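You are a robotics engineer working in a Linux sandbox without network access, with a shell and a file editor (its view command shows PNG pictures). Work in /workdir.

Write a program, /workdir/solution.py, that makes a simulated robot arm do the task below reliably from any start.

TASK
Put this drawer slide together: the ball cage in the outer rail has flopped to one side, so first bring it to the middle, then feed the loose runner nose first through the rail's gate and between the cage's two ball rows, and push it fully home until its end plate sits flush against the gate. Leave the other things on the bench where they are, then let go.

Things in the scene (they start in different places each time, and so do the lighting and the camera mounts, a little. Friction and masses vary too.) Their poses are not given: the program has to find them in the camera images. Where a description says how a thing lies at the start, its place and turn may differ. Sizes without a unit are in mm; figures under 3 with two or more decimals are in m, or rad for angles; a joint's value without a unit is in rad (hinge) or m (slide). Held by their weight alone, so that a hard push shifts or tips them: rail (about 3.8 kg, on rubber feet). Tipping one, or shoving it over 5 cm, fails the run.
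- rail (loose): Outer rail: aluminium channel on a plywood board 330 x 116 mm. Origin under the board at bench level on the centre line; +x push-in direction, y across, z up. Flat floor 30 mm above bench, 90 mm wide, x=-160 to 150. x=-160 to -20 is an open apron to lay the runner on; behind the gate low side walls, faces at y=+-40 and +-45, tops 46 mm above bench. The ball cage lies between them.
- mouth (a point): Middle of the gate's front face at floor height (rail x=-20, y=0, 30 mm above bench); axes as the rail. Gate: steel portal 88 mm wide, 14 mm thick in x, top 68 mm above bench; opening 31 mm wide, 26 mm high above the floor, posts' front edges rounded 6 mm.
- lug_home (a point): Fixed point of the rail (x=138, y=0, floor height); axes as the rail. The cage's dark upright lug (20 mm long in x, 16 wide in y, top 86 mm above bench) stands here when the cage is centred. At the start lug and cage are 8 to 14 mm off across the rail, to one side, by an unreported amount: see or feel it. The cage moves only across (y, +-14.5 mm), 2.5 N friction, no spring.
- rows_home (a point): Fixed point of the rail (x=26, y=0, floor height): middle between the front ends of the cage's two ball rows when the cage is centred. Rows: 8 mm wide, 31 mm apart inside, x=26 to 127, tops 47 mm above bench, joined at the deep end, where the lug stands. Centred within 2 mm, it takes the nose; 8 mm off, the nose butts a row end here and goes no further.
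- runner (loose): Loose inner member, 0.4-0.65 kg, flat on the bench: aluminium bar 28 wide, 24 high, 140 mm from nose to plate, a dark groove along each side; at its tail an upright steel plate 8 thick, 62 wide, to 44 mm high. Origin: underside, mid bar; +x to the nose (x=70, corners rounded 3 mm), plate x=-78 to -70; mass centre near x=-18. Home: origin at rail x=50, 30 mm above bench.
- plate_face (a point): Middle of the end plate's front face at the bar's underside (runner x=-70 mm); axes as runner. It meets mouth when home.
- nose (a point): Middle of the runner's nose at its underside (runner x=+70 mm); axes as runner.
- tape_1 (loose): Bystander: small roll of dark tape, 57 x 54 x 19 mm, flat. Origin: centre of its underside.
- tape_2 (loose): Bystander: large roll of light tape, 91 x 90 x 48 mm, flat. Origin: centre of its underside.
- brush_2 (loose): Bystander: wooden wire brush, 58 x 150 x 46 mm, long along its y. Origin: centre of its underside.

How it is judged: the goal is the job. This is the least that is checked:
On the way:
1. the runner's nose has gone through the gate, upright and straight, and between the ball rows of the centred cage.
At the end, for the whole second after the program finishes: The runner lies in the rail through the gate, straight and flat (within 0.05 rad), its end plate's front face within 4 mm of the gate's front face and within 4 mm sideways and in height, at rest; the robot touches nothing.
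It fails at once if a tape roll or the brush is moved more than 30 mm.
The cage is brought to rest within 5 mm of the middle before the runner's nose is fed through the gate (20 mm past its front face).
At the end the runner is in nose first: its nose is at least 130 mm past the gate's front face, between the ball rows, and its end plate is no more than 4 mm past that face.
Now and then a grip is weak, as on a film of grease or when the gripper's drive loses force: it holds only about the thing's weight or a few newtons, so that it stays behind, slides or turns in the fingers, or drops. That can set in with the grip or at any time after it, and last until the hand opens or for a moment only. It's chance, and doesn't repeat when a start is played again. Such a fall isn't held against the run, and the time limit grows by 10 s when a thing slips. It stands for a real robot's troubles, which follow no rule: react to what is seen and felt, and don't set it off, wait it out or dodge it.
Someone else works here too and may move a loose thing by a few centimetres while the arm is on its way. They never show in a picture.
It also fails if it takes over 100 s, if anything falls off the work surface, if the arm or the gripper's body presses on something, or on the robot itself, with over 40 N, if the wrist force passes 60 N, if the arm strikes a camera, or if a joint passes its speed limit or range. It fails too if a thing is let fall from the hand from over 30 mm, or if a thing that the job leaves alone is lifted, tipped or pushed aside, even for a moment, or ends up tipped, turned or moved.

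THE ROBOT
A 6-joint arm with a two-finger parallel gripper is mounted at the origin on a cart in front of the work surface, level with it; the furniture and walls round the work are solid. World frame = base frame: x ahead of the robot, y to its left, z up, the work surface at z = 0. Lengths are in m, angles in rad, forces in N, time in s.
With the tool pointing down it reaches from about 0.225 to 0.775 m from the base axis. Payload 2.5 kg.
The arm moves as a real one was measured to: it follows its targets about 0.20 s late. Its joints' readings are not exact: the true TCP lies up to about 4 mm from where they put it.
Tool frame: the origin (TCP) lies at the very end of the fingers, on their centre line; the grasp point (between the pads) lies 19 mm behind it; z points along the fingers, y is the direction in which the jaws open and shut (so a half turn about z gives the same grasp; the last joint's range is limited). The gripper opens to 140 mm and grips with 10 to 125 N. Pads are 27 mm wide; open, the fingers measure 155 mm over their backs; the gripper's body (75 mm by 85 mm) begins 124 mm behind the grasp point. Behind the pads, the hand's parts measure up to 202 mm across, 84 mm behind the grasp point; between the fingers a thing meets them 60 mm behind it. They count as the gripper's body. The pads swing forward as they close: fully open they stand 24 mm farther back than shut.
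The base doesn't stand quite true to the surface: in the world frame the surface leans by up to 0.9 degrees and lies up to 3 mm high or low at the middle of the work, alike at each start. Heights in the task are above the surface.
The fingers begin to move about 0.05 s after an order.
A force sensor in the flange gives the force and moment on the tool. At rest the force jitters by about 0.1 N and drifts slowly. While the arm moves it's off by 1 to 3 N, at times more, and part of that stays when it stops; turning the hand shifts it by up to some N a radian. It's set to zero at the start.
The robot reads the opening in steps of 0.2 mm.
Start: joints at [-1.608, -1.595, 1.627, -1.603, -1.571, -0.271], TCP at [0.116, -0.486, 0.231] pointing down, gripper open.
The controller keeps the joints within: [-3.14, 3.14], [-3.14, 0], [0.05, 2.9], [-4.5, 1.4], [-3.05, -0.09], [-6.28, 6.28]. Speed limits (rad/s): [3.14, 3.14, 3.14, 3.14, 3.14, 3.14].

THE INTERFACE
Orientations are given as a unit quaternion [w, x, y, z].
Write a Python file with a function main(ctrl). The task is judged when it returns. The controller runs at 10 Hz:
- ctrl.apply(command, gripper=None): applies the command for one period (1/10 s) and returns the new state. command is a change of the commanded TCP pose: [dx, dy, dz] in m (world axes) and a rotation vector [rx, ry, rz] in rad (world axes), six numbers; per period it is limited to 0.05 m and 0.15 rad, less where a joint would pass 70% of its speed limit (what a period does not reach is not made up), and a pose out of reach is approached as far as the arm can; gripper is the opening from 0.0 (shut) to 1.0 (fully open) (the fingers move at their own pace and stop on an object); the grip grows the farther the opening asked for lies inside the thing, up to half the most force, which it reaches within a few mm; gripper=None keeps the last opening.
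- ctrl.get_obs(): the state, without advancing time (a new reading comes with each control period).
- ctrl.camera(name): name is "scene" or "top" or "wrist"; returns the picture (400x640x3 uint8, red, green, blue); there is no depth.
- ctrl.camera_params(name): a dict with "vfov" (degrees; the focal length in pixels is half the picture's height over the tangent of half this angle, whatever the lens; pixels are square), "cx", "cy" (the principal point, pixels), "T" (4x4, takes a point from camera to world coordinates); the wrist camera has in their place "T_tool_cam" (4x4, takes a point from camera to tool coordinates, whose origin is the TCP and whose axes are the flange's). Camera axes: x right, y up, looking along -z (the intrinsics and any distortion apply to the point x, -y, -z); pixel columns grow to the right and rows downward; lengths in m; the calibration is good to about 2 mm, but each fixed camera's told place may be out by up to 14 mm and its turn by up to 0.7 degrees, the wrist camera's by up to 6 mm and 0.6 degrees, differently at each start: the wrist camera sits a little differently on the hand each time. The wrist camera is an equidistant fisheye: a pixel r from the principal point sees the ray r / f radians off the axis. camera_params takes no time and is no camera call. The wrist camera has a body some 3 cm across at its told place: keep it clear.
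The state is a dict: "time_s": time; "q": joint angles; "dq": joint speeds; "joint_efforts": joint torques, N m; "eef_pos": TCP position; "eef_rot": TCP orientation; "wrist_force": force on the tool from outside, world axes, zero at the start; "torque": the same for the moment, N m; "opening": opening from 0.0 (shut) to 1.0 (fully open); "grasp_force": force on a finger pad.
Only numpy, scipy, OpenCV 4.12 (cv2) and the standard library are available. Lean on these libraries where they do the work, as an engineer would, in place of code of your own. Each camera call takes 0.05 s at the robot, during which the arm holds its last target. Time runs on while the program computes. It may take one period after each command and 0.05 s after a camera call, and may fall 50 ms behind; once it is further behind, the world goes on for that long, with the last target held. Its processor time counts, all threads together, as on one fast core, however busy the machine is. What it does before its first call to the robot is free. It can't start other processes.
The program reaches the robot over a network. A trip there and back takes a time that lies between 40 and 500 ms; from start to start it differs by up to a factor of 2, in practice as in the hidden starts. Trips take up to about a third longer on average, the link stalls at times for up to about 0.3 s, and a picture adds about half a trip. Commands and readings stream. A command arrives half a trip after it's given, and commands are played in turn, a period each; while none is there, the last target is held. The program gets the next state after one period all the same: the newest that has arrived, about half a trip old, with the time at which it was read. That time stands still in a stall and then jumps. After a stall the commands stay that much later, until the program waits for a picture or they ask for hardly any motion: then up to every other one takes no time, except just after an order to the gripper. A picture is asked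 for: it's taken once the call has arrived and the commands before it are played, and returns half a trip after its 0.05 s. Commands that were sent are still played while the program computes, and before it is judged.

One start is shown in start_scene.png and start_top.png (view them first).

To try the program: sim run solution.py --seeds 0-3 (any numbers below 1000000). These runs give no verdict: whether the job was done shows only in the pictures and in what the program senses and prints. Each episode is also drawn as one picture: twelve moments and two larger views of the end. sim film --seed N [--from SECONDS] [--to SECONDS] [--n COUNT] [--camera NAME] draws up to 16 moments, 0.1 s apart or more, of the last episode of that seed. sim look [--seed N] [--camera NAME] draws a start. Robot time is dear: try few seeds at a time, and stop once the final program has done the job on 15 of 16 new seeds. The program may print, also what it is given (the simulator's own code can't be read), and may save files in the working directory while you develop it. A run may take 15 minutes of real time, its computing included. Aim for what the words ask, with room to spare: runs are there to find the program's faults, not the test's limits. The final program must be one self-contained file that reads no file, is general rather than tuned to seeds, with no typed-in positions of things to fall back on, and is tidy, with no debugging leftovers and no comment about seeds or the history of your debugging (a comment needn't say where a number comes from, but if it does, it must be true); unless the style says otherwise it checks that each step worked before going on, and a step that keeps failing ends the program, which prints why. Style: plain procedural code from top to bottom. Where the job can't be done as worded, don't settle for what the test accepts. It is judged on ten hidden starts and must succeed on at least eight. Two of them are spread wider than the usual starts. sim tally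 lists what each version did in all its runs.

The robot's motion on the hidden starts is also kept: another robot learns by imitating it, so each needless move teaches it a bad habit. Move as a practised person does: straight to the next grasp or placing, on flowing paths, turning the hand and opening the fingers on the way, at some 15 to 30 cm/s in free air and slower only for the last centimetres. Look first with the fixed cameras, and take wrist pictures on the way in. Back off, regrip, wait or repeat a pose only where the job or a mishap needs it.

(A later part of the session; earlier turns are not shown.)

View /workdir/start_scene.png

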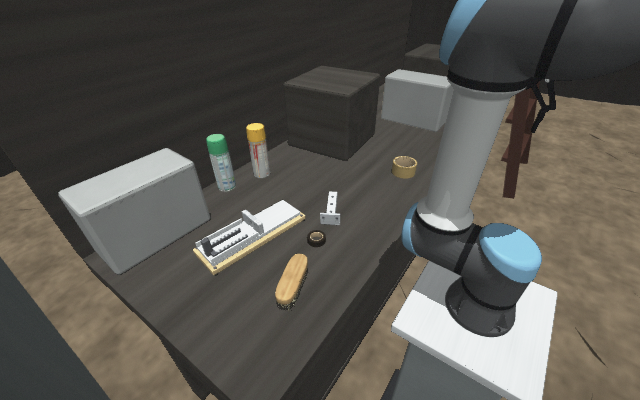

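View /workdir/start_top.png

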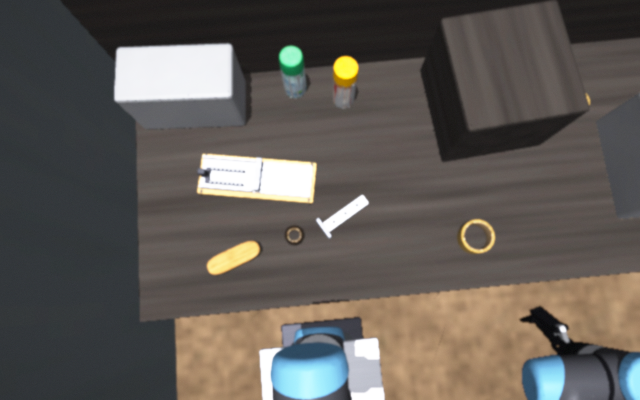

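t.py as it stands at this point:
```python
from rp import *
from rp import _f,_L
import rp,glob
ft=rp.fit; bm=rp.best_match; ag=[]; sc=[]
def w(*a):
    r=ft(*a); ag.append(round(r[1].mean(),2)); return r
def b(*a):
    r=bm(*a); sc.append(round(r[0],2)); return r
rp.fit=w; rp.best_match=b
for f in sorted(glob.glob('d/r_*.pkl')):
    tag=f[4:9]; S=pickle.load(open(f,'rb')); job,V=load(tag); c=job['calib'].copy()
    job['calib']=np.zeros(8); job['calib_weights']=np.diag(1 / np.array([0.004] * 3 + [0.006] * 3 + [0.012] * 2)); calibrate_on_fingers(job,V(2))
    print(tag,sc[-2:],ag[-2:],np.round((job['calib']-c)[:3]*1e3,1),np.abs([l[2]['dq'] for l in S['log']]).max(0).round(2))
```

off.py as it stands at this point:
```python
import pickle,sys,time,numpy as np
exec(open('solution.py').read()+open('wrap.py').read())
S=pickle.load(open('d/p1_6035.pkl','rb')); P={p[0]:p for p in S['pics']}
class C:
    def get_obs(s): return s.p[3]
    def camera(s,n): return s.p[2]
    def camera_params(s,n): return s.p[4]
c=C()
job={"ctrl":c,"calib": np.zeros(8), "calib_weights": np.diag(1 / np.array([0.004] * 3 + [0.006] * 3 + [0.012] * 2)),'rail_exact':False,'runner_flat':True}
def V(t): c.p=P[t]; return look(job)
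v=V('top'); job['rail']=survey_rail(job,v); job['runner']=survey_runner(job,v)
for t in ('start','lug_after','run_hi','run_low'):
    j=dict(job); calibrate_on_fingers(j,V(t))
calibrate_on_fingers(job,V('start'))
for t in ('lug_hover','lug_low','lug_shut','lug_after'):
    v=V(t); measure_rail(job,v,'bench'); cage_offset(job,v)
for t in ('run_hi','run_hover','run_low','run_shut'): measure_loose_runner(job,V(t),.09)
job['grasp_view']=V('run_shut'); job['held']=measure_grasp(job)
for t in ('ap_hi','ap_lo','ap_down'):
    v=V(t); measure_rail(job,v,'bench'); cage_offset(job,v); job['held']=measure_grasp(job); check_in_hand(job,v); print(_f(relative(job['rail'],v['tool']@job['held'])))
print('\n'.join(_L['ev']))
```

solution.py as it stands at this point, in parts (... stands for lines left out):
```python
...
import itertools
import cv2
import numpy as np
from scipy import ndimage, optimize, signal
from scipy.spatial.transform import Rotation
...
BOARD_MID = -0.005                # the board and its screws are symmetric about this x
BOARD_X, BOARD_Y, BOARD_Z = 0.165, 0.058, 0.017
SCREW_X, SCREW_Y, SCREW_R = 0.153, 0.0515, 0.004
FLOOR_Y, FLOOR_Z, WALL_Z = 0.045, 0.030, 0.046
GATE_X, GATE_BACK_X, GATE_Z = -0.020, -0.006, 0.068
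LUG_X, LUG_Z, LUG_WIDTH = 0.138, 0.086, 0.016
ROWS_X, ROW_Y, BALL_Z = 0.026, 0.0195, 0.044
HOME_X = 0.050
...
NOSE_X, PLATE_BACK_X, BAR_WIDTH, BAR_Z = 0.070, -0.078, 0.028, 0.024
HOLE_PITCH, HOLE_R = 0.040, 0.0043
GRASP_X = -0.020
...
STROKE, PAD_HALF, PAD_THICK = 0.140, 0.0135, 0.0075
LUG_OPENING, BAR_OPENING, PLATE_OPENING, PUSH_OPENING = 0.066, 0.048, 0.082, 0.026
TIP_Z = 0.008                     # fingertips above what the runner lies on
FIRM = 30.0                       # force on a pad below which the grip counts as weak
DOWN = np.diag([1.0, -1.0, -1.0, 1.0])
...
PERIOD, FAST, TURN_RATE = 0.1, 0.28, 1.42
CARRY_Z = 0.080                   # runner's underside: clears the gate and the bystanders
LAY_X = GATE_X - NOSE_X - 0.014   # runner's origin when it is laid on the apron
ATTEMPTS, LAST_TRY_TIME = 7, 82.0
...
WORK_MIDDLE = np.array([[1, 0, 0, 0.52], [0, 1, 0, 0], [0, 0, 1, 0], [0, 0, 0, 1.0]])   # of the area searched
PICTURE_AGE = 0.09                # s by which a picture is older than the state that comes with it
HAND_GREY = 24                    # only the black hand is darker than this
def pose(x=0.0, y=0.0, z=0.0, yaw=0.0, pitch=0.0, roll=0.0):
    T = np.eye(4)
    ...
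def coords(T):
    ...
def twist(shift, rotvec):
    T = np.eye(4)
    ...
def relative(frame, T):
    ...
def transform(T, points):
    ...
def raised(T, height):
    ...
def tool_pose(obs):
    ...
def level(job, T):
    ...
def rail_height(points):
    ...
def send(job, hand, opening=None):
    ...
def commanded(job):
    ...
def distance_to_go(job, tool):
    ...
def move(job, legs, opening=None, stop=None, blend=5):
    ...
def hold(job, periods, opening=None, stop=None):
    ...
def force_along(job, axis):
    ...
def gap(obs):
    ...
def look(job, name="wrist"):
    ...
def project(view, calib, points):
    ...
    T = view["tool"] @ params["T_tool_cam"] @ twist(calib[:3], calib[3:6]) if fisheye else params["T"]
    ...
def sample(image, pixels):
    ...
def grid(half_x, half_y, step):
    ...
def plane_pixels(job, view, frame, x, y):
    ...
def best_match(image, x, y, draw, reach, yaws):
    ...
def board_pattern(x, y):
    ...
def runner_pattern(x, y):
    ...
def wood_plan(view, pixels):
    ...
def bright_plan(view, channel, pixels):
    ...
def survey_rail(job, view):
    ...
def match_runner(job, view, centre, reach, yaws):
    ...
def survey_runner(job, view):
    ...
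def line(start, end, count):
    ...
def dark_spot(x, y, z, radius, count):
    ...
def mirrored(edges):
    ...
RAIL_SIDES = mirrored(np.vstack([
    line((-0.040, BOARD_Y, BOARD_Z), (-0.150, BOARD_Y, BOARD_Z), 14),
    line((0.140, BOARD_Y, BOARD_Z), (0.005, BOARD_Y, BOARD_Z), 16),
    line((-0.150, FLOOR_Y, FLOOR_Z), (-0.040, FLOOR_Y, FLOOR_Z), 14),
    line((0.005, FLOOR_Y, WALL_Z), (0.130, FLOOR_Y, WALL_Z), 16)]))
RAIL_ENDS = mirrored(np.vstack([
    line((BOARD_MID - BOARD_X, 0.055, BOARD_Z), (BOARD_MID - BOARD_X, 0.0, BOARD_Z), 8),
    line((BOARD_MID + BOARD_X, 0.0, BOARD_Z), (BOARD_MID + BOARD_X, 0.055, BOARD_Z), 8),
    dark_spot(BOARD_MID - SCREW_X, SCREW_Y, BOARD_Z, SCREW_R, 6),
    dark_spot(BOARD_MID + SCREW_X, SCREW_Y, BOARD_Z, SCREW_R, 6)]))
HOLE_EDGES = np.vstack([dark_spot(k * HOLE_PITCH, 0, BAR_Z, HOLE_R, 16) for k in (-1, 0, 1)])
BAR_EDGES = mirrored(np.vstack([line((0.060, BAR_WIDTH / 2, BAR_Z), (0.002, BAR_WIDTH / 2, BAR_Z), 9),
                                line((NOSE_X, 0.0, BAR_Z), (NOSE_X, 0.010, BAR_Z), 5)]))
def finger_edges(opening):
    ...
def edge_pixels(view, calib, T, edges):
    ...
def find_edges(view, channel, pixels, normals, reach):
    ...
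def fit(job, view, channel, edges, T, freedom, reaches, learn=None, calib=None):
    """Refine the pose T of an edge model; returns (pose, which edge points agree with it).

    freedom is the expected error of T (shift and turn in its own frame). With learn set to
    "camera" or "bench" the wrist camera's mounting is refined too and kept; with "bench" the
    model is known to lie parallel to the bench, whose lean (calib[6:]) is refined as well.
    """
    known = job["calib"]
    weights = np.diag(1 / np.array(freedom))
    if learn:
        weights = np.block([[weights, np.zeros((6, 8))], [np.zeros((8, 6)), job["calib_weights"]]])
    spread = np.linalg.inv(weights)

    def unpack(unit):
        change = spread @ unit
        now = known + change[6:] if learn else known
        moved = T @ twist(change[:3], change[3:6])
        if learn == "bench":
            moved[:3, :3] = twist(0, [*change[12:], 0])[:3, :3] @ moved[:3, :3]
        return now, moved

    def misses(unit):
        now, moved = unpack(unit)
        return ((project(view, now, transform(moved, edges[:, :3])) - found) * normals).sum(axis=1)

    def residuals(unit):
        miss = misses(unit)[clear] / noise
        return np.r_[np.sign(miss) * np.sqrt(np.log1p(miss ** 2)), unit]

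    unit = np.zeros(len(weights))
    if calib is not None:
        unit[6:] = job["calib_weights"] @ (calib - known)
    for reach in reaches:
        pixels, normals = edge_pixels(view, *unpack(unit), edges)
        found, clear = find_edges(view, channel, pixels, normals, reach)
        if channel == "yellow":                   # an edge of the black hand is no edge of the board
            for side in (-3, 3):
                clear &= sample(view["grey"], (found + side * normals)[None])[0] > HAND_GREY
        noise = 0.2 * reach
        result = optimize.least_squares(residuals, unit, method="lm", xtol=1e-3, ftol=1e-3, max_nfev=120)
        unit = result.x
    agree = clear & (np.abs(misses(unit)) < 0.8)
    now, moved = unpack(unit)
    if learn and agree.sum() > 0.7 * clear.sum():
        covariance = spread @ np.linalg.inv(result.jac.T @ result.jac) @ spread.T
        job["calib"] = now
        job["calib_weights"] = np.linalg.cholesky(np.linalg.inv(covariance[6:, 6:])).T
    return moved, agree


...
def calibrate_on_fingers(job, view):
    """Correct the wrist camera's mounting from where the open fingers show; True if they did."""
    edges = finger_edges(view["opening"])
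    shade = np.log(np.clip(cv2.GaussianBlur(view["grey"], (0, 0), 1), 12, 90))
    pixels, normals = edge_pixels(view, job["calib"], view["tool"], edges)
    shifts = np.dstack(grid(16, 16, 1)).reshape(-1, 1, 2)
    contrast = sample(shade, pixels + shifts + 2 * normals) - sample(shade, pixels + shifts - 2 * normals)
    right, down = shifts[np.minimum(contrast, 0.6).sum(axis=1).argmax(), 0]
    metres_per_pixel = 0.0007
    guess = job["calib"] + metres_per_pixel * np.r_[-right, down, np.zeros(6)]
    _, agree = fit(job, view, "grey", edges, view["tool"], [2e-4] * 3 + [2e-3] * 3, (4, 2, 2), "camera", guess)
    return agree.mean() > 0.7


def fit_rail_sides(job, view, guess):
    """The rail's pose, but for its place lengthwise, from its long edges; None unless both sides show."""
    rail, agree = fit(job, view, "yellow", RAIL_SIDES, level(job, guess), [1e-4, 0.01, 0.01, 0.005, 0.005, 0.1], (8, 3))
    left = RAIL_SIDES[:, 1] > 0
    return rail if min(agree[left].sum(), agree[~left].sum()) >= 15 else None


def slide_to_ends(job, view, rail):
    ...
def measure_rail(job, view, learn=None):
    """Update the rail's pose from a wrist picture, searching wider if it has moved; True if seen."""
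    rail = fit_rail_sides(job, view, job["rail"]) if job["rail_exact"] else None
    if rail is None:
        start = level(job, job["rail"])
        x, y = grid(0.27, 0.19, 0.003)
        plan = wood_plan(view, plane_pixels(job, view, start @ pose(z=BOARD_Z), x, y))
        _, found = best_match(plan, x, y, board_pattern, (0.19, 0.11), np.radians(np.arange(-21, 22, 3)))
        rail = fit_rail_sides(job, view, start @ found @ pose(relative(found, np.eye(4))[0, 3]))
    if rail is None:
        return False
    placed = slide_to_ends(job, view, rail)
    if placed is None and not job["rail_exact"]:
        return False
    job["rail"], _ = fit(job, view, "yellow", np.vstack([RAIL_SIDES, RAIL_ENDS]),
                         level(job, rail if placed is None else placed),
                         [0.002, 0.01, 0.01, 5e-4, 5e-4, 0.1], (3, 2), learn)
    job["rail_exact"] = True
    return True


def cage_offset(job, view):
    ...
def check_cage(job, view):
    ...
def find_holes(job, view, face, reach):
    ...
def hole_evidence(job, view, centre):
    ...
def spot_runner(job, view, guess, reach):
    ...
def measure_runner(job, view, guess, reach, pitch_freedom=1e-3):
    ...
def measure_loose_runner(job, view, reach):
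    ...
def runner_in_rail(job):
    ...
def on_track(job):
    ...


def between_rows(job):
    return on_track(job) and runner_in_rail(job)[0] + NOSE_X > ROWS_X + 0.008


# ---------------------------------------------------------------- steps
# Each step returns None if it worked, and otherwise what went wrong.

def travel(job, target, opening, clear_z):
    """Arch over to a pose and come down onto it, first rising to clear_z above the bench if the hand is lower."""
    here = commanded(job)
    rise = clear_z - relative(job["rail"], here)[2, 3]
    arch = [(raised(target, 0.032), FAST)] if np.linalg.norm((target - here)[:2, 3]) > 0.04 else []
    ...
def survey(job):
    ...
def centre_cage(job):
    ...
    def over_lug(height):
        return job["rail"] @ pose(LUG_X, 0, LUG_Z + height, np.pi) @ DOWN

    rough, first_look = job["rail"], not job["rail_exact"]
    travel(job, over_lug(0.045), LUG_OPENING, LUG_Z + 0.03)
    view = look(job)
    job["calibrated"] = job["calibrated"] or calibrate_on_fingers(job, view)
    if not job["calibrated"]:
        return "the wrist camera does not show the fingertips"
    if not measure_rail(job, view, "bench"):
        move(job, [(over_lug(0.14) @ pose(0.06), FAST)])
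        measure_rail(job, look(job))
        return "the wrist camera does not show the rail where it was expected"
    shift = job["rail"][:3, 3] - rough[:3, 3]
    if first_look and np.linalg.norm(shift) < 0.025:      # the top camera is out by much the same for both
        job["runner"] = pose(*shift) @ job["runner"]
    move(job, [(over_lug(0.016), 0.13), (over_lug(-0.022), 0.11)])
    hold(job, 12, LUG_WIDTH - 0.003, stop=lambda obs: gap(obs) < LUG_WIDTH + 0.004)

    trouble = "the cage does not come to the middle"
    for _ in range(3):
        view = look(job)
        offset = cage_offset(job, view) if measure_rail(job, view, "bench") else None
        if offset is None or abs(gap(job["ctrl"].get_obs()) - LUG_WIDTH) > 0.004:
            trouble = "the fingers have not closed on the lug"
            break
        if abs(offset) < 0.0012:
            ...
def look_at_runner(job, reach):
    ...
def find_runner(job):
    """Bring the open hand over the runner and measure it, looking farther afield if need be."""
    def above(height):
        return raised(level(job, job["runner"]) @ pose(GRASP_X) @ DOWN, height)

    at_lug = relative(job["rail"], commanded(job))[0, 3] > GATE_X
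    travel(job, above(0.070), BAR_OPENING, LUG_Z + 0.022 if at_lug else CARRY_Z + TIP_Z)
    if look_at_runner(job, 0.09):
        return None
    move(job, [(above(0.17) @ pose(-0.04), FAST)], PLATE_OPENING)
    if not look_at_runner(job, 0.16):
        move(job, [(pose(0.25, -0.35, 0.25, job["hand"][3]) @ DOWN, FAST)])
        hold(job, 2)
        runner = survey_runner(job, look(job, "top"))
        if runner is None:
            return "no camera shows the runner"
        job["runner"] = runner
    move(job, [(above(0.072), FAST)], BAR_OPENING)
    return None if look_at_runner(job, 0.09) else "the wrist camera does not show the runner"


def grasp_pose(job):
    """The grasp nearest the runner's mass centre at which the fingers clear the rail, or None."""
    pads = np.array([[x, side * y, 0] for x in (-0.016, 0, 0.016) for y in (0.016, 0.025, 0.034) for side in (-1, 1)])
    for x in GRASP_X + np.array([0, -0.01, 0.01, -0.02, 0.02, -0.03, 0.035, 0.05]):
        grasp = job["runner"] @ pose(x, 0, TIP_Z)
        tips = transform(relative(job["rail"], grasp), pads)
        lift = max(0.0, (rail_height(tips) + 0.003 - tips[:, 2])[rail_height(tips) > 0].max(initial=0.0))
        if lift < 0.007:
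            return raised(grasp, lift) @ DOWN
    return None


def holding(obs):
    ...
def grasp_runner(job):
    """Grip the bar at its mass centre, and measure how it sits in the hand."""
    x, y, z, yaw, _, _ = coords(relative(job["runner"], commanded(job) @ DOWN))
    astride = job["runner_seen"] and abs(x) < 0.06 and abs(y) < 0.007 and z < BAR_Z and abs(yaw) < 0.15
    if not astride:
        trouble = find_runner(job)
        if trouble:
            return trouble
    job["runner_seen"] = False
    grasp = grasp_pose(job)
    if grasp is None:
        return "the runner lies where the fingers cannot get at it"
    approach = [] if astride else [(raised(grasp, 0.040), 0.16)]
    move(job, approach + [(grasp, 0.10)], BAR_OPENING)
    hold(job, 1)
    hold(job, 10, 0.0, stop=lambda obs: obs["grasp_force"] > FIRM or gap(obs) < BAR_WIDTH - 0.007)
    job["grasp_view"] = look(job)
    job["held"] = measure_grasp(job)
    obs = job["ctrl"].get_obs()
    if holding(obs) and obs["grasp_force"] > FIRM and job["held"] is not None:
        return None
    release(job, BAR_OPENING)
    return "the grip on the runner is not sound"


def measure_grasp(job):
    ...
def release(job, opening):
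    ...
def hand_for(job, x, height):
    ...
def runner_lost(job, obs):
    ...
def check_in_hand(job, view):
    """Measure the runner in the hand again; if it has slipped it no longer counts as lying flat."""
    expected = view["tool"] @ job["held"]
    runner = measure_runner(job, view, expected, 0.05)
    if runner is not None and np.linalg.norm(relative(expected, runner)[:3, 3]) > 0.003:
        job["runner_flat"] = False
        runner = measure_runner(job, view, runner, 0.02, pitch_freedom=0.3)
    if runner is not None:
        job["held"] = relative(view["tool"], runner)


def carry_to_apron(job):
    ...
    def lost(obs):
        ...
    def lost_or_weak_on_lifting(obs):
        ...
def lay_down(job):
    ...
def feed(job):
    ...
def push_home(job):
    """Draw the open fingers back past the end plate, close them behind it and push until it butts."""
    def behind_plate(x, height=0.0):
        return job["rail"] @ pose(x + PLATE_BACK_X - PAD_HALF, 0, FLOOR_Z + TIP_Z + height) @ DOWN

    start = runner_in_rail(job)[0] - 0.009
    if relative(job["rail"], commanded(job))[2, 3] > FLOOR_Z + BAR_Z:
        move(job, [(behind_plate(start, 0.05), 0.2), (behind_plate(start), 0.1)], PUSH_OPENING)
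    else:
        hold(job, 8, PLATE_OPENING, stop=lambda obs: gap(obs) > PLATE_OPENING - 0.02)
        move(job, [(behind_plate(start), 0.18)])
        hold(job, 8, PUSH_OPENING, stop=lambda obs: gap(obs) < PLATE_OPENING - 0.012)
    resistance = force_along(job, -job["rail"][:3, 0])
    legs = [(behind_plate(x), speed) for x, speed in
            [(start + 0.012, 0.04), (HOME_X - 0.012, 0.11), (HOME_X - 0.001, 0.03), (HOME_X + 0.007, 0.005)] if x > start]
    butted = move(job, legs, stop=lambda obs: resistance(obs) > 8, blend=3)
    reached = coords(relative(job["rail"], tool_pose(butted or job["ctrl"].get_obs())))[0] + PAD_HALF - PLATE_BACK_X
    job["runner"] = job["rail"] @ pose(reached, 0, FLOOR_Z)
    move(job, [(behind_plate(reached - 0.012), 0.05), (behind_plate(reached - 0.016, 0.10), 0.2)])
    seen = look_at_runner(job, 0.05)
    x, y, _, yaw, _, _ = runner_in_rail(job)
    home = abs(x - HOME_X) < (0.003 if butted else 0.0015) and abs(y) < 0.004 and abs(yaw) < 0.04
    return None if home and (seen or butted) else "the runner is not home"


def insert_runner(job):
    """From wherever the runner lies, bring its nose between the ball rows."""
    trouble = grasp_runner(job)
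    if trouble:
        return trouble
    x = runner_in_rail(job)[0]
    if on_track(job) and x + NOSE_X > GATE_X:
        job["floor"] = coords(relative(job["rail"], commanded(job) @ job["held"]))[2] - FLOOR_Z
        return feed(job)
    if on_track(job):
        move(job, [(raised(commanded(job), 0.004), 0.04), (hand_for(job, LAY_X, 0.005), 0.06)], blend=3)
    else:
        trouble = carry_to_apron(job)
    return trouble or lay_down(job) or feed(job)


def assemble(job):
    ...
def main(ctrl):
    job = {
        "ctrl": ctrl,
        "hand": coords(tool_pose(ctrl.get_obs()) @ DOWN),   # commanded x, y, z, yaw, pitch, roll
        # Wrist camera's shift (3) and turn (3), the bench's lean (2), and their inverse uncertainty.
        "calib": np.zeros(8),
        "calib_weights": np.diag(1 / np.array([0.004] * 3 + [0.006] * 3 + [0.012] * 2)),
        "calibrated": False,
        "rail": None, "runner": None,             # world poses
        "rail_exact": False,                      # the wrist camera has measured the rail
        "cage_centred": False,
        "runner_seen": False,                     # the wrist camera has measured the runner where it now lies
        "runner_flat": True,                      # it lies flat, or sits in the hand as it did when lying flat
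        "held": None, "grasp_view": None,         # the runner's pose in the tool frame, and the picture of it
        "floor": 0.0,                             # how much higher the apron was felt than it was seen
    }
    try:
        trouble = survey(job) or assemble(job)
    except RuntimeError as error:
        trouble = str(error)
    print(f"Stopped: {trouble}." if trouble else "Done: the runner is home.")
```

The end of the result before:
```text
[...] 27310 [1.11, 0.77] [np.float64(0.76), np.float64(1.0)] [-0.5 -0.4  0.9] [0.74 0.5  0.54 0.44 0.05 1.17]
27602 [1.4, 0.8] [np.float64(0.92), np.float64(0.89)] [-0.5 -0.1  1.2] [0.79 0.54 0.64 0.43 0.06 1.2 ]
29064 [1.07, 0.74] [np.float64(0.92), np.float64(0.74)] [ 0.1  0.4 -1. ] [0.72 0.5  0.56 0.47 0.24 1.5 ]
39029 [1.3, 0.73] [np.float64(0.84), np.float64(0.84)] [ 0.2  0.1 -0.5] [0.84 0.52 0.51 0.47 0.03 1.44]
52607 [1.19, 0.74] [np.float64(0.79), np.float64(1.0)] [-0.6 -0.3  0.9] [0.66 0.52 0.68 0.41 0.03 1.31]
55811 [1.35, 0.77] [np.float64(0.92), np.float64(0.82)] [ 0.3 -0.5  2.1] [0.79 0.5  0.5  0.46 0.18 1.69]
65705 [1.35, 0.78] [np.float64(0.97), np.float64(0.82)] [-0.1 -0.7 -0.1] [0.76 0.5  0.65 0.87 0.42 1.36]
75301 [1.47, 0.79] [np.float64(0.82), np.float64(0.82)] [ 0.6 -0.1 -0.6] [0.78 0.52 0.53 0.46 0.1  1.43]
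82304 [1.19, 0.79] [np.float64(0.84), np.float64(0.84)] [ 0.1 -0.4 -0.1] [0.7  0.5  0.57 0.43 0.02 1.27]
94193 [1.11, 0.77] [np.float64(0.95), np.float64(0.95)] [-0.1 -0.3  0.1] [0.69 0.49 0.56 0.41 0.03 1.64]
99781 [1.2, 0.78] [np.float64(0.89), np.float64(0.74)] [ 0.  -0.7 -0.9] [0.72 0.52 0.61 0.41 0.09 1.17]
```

```bash
cd /workdir; python3 - <<'E'
s=open('solution.py').read()
def R(a,b):
    global s
    assert s.count(a)==1,(s.count(a),a); s=s.replace(a,b)
R("agree.sum() > 0.7 * clear.sum()","agree.sum() > 0.55 * clear.sum()")
R("agree.mean() > 0.7","agree.mean() > 0.55")
R('''        offset = cage_offset(job, view) if measure_rail(job, view, "bench") else None
        if offset is None or abs(gap(job["ctrl"].get_obs()) - LUG_WIDTH) > 0.004:
            trouble = "the fingers have not closed on the lug"
            break
''','''        if not measure_rail(job, view, "bench") or abs(view["opening"] - LUG_WIDTH) > 0.004:
            trouble = "the fingers have not closed on the lug"
            break
        offset = cage_offset(job, view)
        if offset is None:                        # the rows do not show, but the lug is between the fingers
            offset = relative(job["rail"], view["tool"])[1, 3]
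''')
R("runner)[:3, 3]) > 0.003:","runner)[:3, 3]) > 0.004:")
R('''    seen = look_at_runner(job, 0.05)
    x, y, _, yaw, _, _ = runner_in_rail(job)
    home = abs(x - HOME_X) < (0.003 if butted else 0.0015) and abs(y) < 0.004 and abs(yaw) < 0.04
    return None if home and (seen or butted) else "the runner is not home"''','''    felt_home = butted is not None and abs(reached - HOME_X) < 0.0025
    seen = look_at_runner(job, 0.05)
    x, y, _, yaw, _, _ = runner_in_rail(job)
    seen_home = seen and abs(x - HOME_X) < 0.002 and abs(y) < 0.004 and abs(yaw) < 0.04
    return None if felt_home or seen_home else "the runner is not home"''')
R('''    legs = [(behind_plate(x), speed) for x, speed in
            [(start + 0.012, 0.04), (HOME_X - 0.012, 0.11), (HOME_X - 0.001, 0.03), (HOME_X + 0.007, 0.005)] if x > start]
''','''    stations = [(min(start + 0.012, HOME_X - 0.012), 0.04), (HOME_X - 0.012, 0.11), (HOME_X - 0.001, 0.03),
                (HOME_X + 0.007, 0.005)]
    legs = [(behind_plate(x), speed) for x, speed in stations if x > start]
''')
R("[(above(0.072), FAST)]","[(raised(above(0.070), 0.032), FAST), (above(0.070), 0.13)]")
R('''        lift = max(0.0, (rail_height(tips) + 0.003 - tips[:, 2])[rail_height(tips) > 0].max(initial=0.0))
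''','''        under = rail_height(tips)
        lift = (under + 0.003 - tips[:, 2])[under > 0].max(initial=0.0)
''')
R('''        rail = fit_rail_sides(job, view, start @ found @ pose(relative(found, np.eye(4))[0, 3]))
''','''        back = np.linalg.inv(found)[0, 3]         # the match says little about the place lengthwise
        rail = fit_rail_sides(job, view, start @ found @ pose(back))
''')
R('''    rail, agree = fit(job, view, "yellow", RAIL_SIDES, level(job, guess), [1e-4, 0.01, 0.01, 0.005, 0.005, 0.1], (8, 3))''','''    freedom = [1e-4, 0.01, 0.01, 0.005, 0.005, 0.1]
    rail, agree = fit(job, view, "yellow", RAIL_SIDES, level(job, guess), freedom, (8, 3))''')
R('''    model is known to lie parallel to the bench, whose lean (calib[6:]) is refined as well.
''','''    model is known to lie parallel to the bench, whose lean (calib[6:]) is refined as well.
    calib is a first guess at these. There is one pass for each search reach, in pixels.
''')
R("# Each step returns None if it worked, and otherwise what went wrong.","# The steps that can fail return None if they worked, and otherwise what went wrong.")
open('solution.py','w').write(s)
E
for s in $(seq 100 129); do sim look --seed $s --camera top; done | sed 's/picture: //' > looks.txt
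cat > t.py <<'E'
import pickle
import solution as s
from solution import *
p=pickle.load(open('d/p1_6035.pkl','rb'))['pics'][0]
bm=s.best_match; sc=[]
def b(i,x,y,d,r,yaws):
    o=bm(i,x,y,d,r,yaws); sc.append(round(o[0],2))
    if d is runner_pattern: sc.append(round(bm(i,x,y,d,r,[a for a in yaws if np.cos(a-coords(o[1])[3])<.5])[0],2))
    return o
s.best_match=b; I=[]
for f in open('looks.txt').read().split():
    im=cv2.imread(f)
    class C:
        def get_obs(s): return p[3]
        def camera(s,n): return im[...,::-1]
        def camera_params(s,n): return p[4]
    job={'ctrl':C(),'calib':np.zeros(8),'hand':coords(tool_pose(p[3])@DOWN)}; v=look(job); job['rail']=survey_rail(job,v); r=survey_runner(job,v)
    for T,L in((job['rail'],.15),(r,.07)):
        u=project(v,job['calib'],transform(T,[[-L,0,.02],[L,0,.02]])).astype(int); cv2.arrowedLine(im,u[0],u[1],(0,0,255),1)
    cv2.putText(im,str(sc[-3:]),(170,110),0,.5,(0,255,0)); I.append(im[90:300,160:520])
cv2.imwrite('m.png',np.vstack([np.hstack(I[i:i+5]) for i in range(0,30,5)]))
E
python3 t.py
```

View /workdir/m.png

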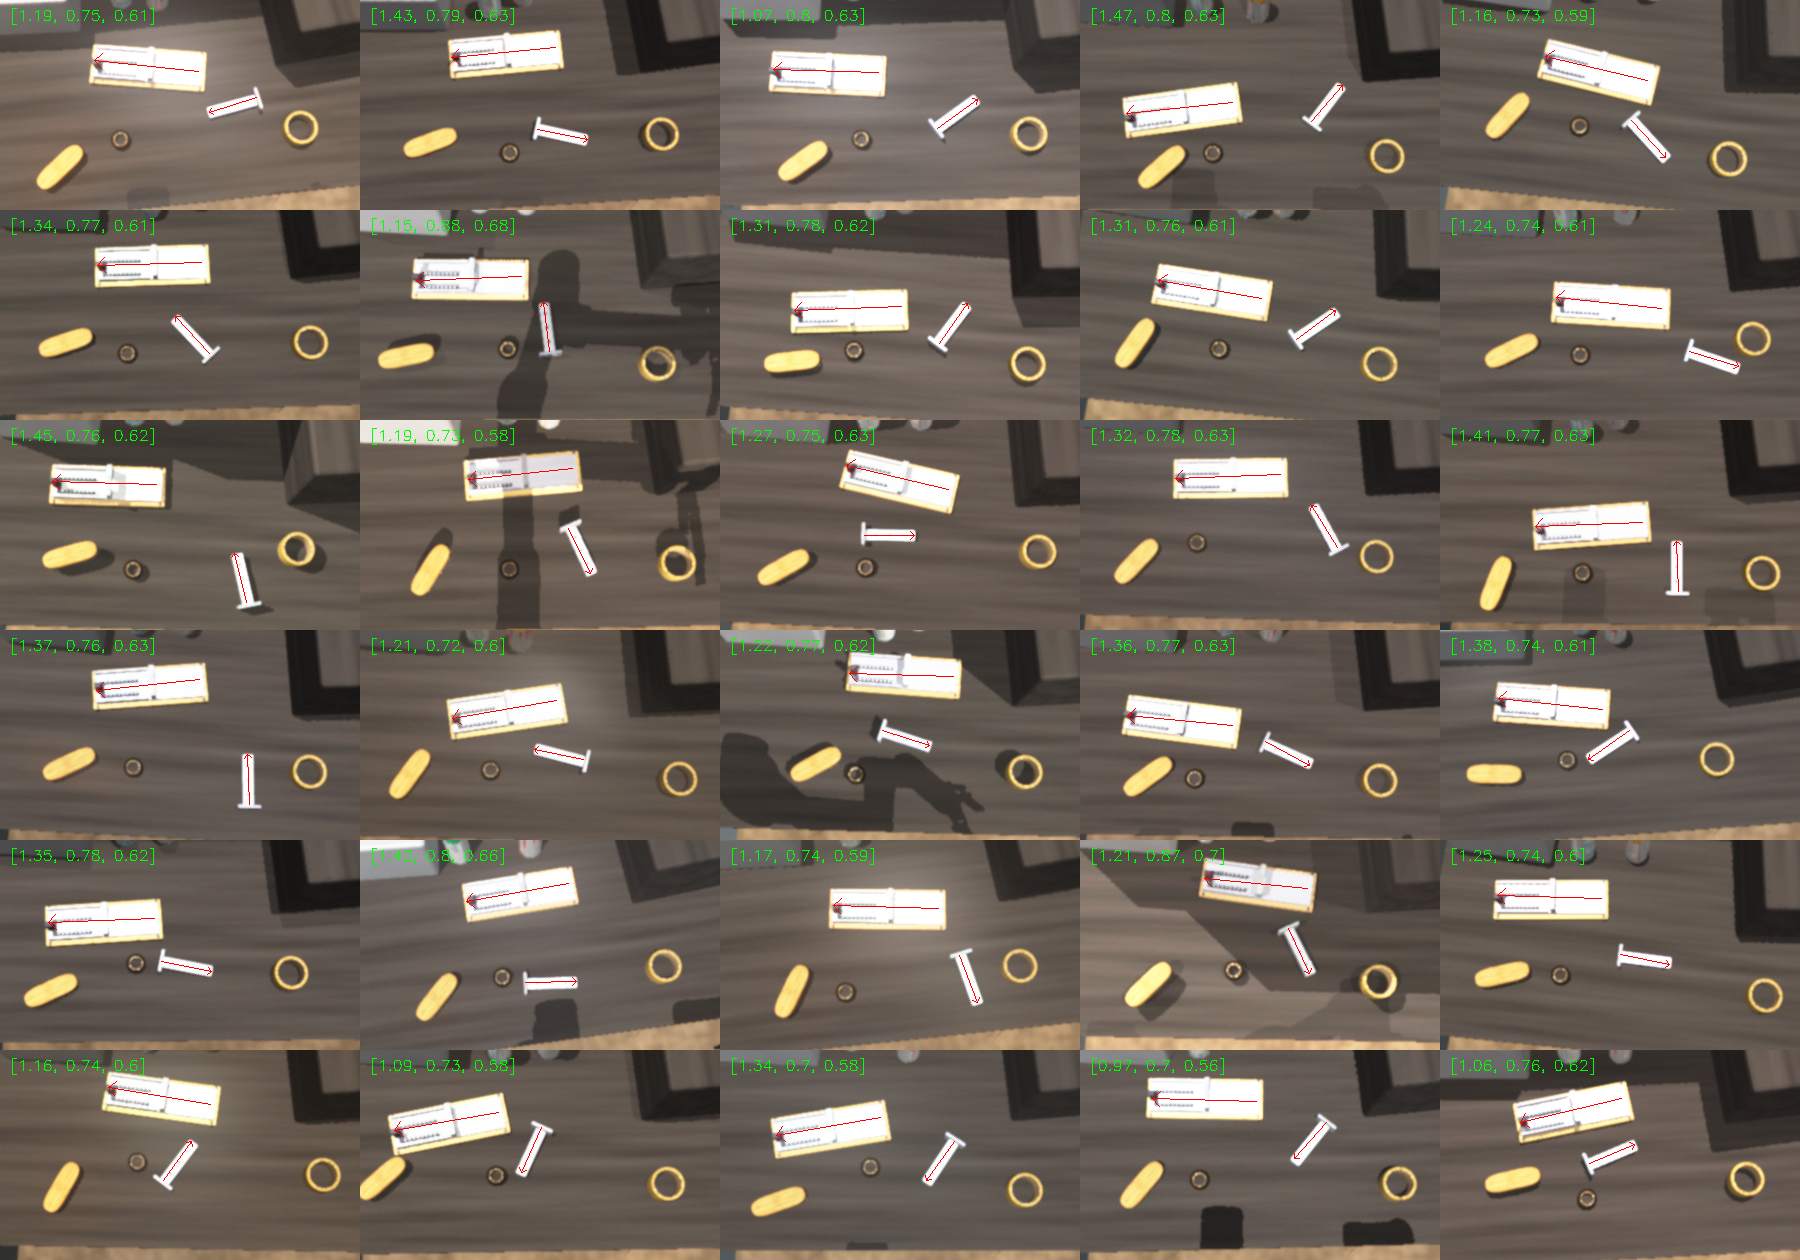

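```bash
cd /workdir; cat > t.py <<'E'
import pickle
from solution import *
p=pickle.load(open('d/p1_6035.pkl','rb'))['pics'][0]; o=[]
for f in open('looks.txt').read().split()+[f'pics/look_{i}.png' for i in [1,2,3,4,5,6]+list(range(9,33))]:
    im=cv2.imread(f)
    class C:
        def get_obs(s): return p[3]
        def camera(s,n): return im[...,::-1]
        def camera_params(s,n): return p[4]
    job={'ctrl':C(),'calib':np.zeros(8),'hand':coords(tool_pose(p[3])@DOWN)}; v=look(job); rail=survey_rail(job,v)
    x,y=grid(0.14,0.036,0.002); plan=sample(v["grey"],plane_pixels(job,v,raised(rail,BALL_Z),x,y)); st=cv2.morphologyEx(plan,cv2.MORPH_BLACKHAT,np.ones((9,1)))
    o.append((round(float(st[x>.04].mean()),1),round(float(st[x<-.04].mean()),2),round(np.degrees(coords(rail)[3]))))
print(sorted(o,key=lambda a:a[0]/(a[1]+.2))[:8], min(a[2] for a in o), max(a[2] for a in o))
E
python3 t.py; python3 - <<'E'
s=open('/workdir/solution.py').read()
a='''    print(f"Stopped: {trouble}." if trouble else "Done: the runner is home.")
'''
assert a in s
s=s.replace(a,'''    if trouble:
        print(f"Stopped: {trouble}.")
        return
    x, y, _, yaw, _, _ = runner_in_rail(job)
    print(f"Done: the runner is home to {1000 * (x - HOME_X):+.1f} mm along, {1000 * y:+.1f} mm across, {yaw:+.3f} rad.")
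''').replace('''    print(f"Done: the runner is home to {1000 * (x - HOME_X):+.1f} mm along, {1000 * y:+.1f} mm across, {yaw:+.3f} rad.")''','''    print(f"Done: home to {1000 * (x - HOME_X):+.1f} mm along, {1000 * y:+.1f} mm across, {yaw:+.3f} rad.")''')
open('/workdir/solution.py','w').write(s)
E
awk 'length>120' solution.py; sim run solution.py --seeds 116-123 | grep -v -e printed
```

```text
[(6.9, 0.75, 96), (13.4, 1.09, 84), (7.9, 0.42, 80), (6.2, 0.19, 92), (5.3, 0.13, 92), (7.9, 0.28, 100), (8.7, 0.3, 76), (9.9, 0.33, 100)] 76 104
seed 116: ran (23.92 s, 0.54 s of it while the program computed)
  peaks (forces smoothed over 0.04 s; joint_speed as a share of its limit): {'wrist_N': 14.16, 'joint_speed': 0.56}
    Done: home to +0.3 mm along, +0.3 mm across, -0.000 rad.
seed 117: ran (25.29 s, 0.62 s of it while the program computed)
  peaks (forces smoothed over 0.04 s; joint_speed as a share of its limit): {'wrist_N': 15.61, 'joint_speed': 0.43}; upsets: ['runner was moved 29 mm at 2.6 s']
    Done: home to -0.3 mm along, +0.3 mm across, +0.003 rad.
seed 118: ran (28.08 s, 0.5 s of it while the program computed)
  peaks (forces smoothed over 0.04 s; joint_speed as a share of its limit): {'wrist_N': 17.79, 'joint_speed': 0.51}; upsets: ['runner was moved 15 mm at 8.5 s']
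    Trouble: the grip on the runner is not sound
    Done: home to -0.0 mm along, +0.5 mm across, +0.000 rad.
seed 119: ran (25.39 s, 0.6 s of it while the program computed)
  peaks (forces smoothed over 0.04 s; joint_speed as a share of its limit): {'wrist_N': 17.99, 'joint_speed': 0.42}; upsets: ['runner was moved 27 mm at 2.9 s']
    Done: home to +0.1 mm along, -0.0 mm across, +0.005 rad.
seed 120: ran (24.59 s, 0.33 s of it while the program computed)
  peaks (forces smoothed over 0.04 s; joint_speed as a share of its limit): {'wrist_N': 15.39, 'joint_speed': 0.49}
    Done: home to -0.1 mm along, +0.5 mm across, -0.000 rad.
seed 121: ran (24.3 s, 0.4 s of it while the program computed)
  peaks (forces smoothed over 0.04 s; joint_speed as a share of its limit): {'wrist_N': 15.99, 'joint_speed': 0.46}; upsets: ['runner was moved 15 mm at 2.5 s']
    Done: home to +0.2 mm along, +0.6 mm across, +0.002 rad.
seed 122: ran (23.74 s, 0.41 s of it while the program computed)
  peaks (forces smoothed over 0.04 s; joint_speed as a share of its limit): {'wrist_N': 15.15, 'joint_speed': 0.54}; upsets: ['runner was moved 25 mm at 2.1 s']
    Done: home to -0.4 mm along, -0.4 mm across, +0.003 rad.
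seed 123: ran (24.61 s, 0.43 s of it while the program computed)
  peaks (forces smoothed over 0.04 s; joint_speed as a share of its limit): {'wrist_N': 13.8, 'joint_speed': 0.47}; upsets: ['runner was moved 18 mm at 2.0 s']
    Done: home to -0.1 mm along, +0.7 mm across, -0.001 rad.
seed 116 drawn, picture: /workdir/pics/film_39_116.png
seed 117 drawn, picture: /workdir/pics/film_39_117.png
seed 118 drawn, picture: /workdir/pics/film_39_118.png
seed 119 drawn, picture: /workdir/pics/film_39_119.png
seed 120 drawn, picture: /workdir/pics/film_39_120.png
seed 121 drawn, picture: /workdir/pics/film_39_121.png
seed 122 drawn, picture: /workdir/pics/film_39_122.png
seed 123 drawn, picture: /workdir/pics/film_39_123.png
8 run
```

```bash
cd /workdir; sim run solution.py --seeds 124-131 | grep -v -e printed
```

View /workdir/pics/film_39_118.png

```text
seed 124: ran (29.18 s, 0.54 s of it while the program computed)
  peaks (forces smoothed over 0.04 s; joint_speed as a share of its limit): {'wrist_N': 15.66, 'joint_speed': 0.5}
    Trouble: the grip went weak while lifting
    Done: home to -0.2 mm along, +1.5 mm across, +0.001 rad.
seed 125: ran (24.87 s, 0.47 s of it while the program computed)
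  peaks (forces smoothed over 0.04 s; joint_speed as a share of its limit): {'wrist_N': 15.53, 'joint_speed': 0.46}; upsets: ['runner was moved 32 mm at 2.6 s']
    Done: home to +0.0 mm along, +1.0 mm across, -0.003 rad.
seed 126: ran (23.88 s, 0.28 s of it while the program computed)
  peaks (forces smoothed over 0.04 s; joint_speed as a share of its limit): {'wrist_N': 12.71, 'joint_speed': 0.52}; upsets: ['runner was moved 18 mm at 7.9 s']
    Done: home to -0.5 mm along, +0.5 mm across, -0.000 rad.
seed 127: ran (24.61 s, 0.49 s of it while the program computed)
  peaks (forces smoothed over 0.04 s; joint_speed as a share of its limit): {'wrist_N': 18.06, 'joint_speed': 0.4}
    Done: home to -0.2 mm along, +0.4 mm across, +0.001 rad.
seed 128: ran (23.76 s, 0.42 s of it while the program computed)
  peaks (forces smoothed over 0.04 s; joint_speed as a share of its limit): {'wrist_N': 13.87, 'joint_speed': 0.42}
    Done: home to -0.7 mm along, +0.3 mm across, -0.001 rad.
seed 129: ran (23.65 s, 0.45 s of it while the program computed)
  peaks (forces smoothed over 0.04 s; joint_speed as a share of its limit): {'wrist_N': 14.81, 'joint_speed': 0.45}
    Done: home to -0.0 mm along, +0.6 mm across, +0.001 rad.
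seed 130: ran (24.32 s, 0.5 s of it while the program computed)
  peaks (forces smoothed over 0.04 s; joint_speed as a share of its limit): {'wrist_N': 13.99, 'joint_speed': 0.49}; upsets: ['runner was moved 34 mm at 1.9 s']
    Done: home to -1.2 mm along, +0.4 mm across, +0.003 rad.
seed 131: ran (23.66 s, 0.42 s of it while the program computed)
  peaks (forces smoothed over 0.04 s; joint_speed as a share of its limit): {'wrist_N': 18.83, 'joint_speed': 0.55}
    Done: home to -0.1 mm along, +1.6 mm across, +0.002 rad.
seed 124 drawn, picture: /workdir/pics/film_47_124.png
seed 125 drawn, picture: /workdir/pics/film_47_125.png
seed 126 drawn, picture: /workdir/pics/film_47_126.png
seed 127 drawn, picture: /workdir/pics/film_47_127.png
seed 128 drawn, picture: /workdir/pics/film_47_128.png
seed 129 drawn, picture: /workdir/pics/film_47_129.png
seed 130 drawn, picture: /workdir/pics/film_47_130.png
seed 131 drawn, picture: /workdir/pics/film_47_131.png
8 run
```

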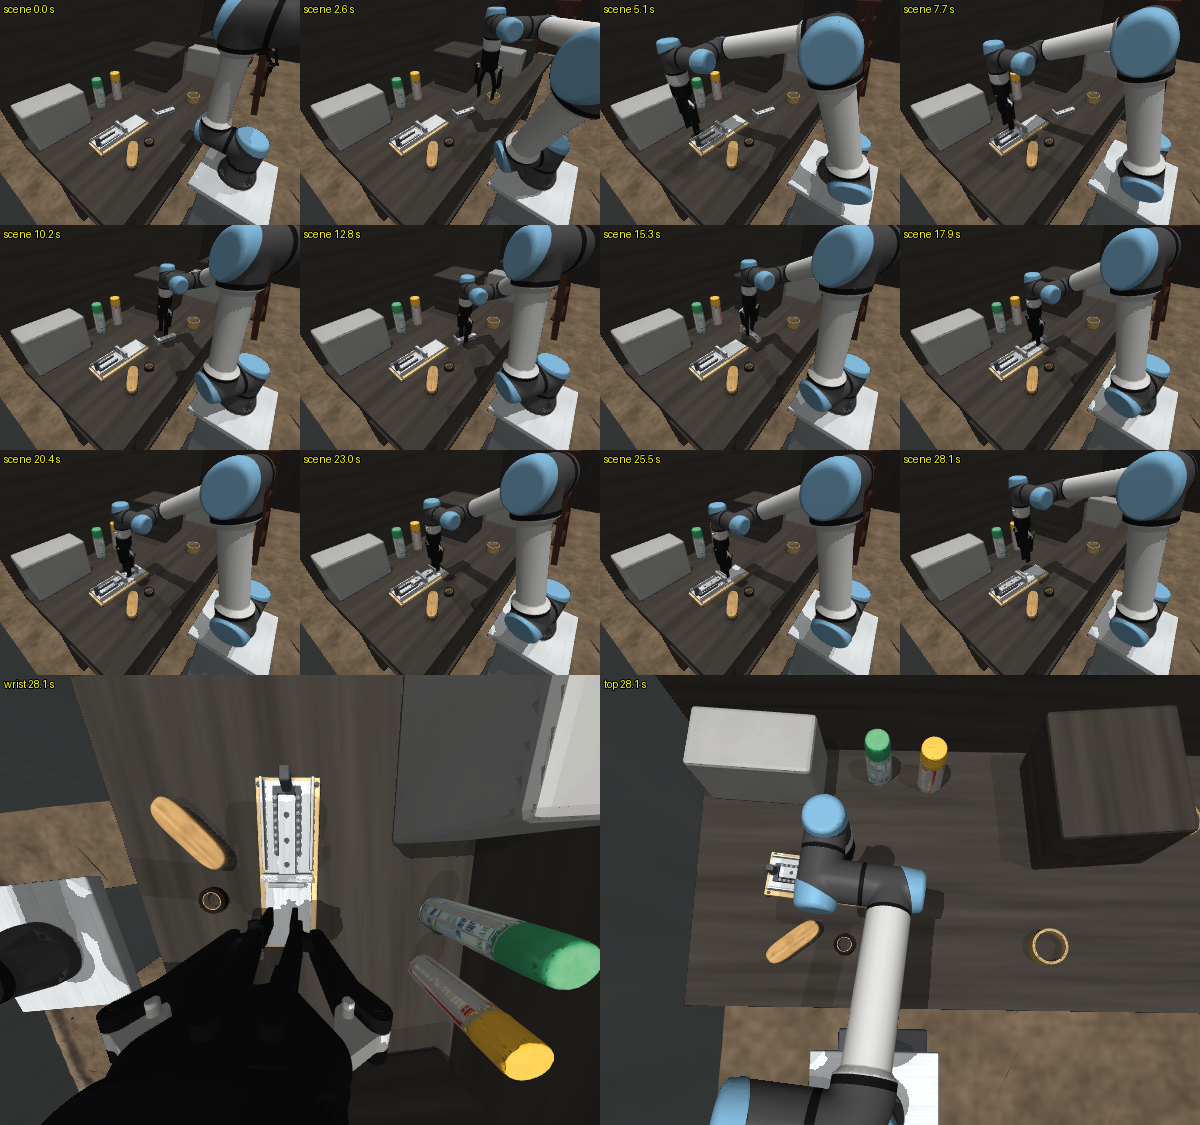

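```bash
cd /workdir; python3 - <<'E'
import cv2,glob,numpy as np
I=[]
for s in range(116,132):
    im=cv2.imread(sorted(glob.glob(f'pics/film_*_{s}.png'))[-1])[735:965,215:375]
    im=cv2.resize(im,None,fx=1.5*1.0,fy=1.5,interpolation=cv2.INTER_CUBIC); im=cv2.resize(im,None,fx=1.6,fy=1.6,interpolation=cv2.INTER_CUBIC)[:,60:300].copy()
    cv2.putText(im,str(s),(3,20),0,.7,(0,255,0),2); I.append(im)
cv2.imwrite('m.png',np.vstack([np.hstack(I[:8]),np.hstack(I[8:])]))
E
sim tally; grep -n -i -E 'seed|debug|pickle|open\(|imwrite' solution.py; sed -n 1,50p solution.py; ls -l solution.py pics/film_39_116.png
```

View /workdir/m.png

```text
version 1, p0.py: 1 runs, on seeds 0; peak wrist force 1 N, highest fall 0 mm, largest shift of a thing to be left alone 0 mm
version 2, p1.py: 1 runs, on seeds 0; peak wrist force 25 N, highest fall 0 mm, largest shift of a thing to be left alone 0 mm
version 3, dev.py: 2 runs, on seeds 0-1; peak wrist force 31 N, highest fall 0 mm, largest shift of a thing to be left alone 0 mm
version 4, dev.py: 4 runs, on seeds 0-3; peak wrist force 21 N, highest fall 0 mm, largest shift of a thing to be left alone 0 mm
version 5, dev.py: 6 runs, on seeds 4-9; peak wrist force 27 N, highest fall 0 mm, largest shift of a thing to be left alone 0 mm
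version 6, dev.py: 8 runs, on seeds 10-17; peak wrist force 18 N, highest fall 0 mm, largest shift of a thing to be left alone 0 mm
version 7, devi.py: 4 runs, on seeds 10-13; peak wrist force 20 N, highest fall 48 mm, largest shift of a thing to be left alone 0 mm
version 8, devi.py: 5 runs, on seeds 0-4; peak wrist force 22 N, highest fall 50 mm, largest shift of a thing to be left alone 0 mm
version 9, solution.py as it stands: 16 runs, on seeds 116-131; peak wrist force 19 N, highest fall 0 mm, largest shift of a thing to be left alone 0 mm
"""Assemble the drawer slide: centre the ball cage, feed the runner in, push it home.

The top camera gives rough poses. The wrist camera, calibrated on the robot's own
fingertips, gives exact ones by fitting edge models. Touch confirms floor and home.
Poses are 4x4 matrices; lengths are in m, angles in rad, forces in N.
"""
import itertools

import cv2
import numpy as np
from scipy import ndimage, optimize, signal
from scipy.spatial.transform import Rotation

# Rail, in its own frame.
BOARD_MID = -0.005                # the board and its screws are symmetric about this x
BOARD_X, BOARD_Y, BOARD_Z = 0.165, 0.058, 0.017
SCREW_X, SCREW_Y, SCREW_R = 0.153, 0.0515, 0.004
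FLOOR_Y, FLOOR_Z, WALL_Z = 0.045, 0.030, 0.046
GATE_X, GATE_BACK_X, GATE_Z = -0.020, -0.006, 0.068
LUG_X, LUG_Z, LUG_WIDTH = 0.138, 0.086, 0.016
ROWS_X, ROW_Y, BALL_Z = 0.026, 0.0195, 0.044
HOME_X = 0.050

# Runner, in its own frame.
NOSE_X, PLATE_BACK_X, BAR_WIDTH, BAR_Z = 0.070, -0.078, 0.028, 0.024
HOLE_PITCH, HOLE_R = 0.040, 0.0043
GRASP_X = -0.020

# Gripper.
STROKE, PAD_HALF, PAD_THICK = 0.140, 0.0135, 0.0075
LUG_OPENING, BAR_OPENING, PLATE_OPENING, PUSH_OPENING = 0.066, 0.048, 0.082, 0.026
TIP_Z = 0.008                     # fingertips above what the runner lies on
FIRM = 30.0                       # force on a pad below which the grip counts as weak
DOWN = np.diag([1.0, -1.0, -1.0, 1.0])

# Motion.
PERIOD, FAST, TURN_RATE = 0.1, 0.28, 1.42
CARRY_Z = 0.080                   # runner's underside: clears the gate and the bystanders
LAY_X = GATE_X - NOSE_X - 0.014   # runner's origin when it is laid on the apron
ATTEMPTS, LAST_TRY_TIME = 7, 82.0

# Pictures.
WORK_MIDDLE = np.array([[1, 0, 0, 0.52], [0, 1, 0, 0], [0, 0, 1, 0], [0, 0, 0, 1.0]])   # of the area searched
PICTURE_AGE = 0.09                # s by which a picture is older than the state that comes with it
HAND_GREY = 24                    # only the black hand is darker than this


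# ---------------------------------------------------------------- geometry

def pose(x=0.0, y=0.0, z=0.0, yaw=0.0, pitch=0.0, roll=0.0):
-rw-r--r-- 1 agent agent 698803 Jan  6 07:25 pics/film_39_116.png
-rw-r--r-- 1 agent agent  43881 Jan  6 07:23 solution.py
```

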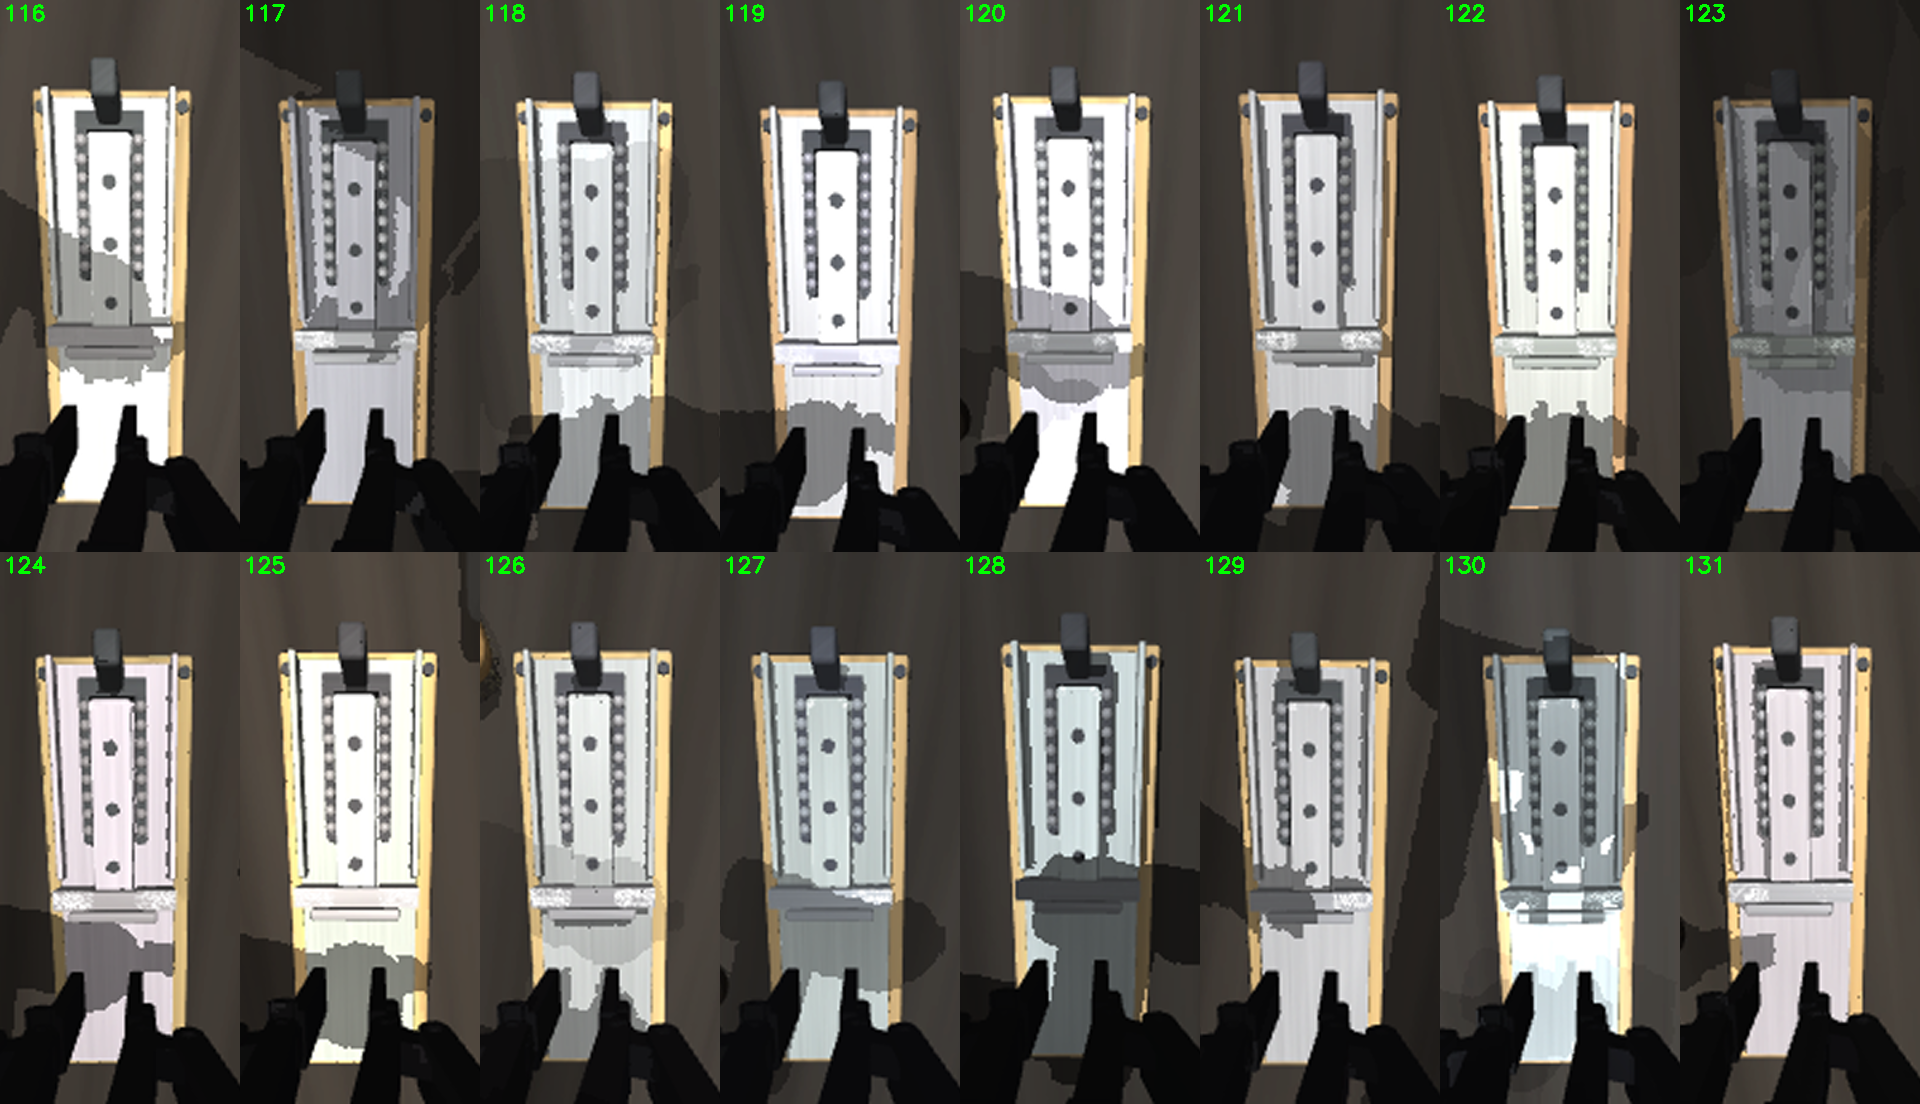

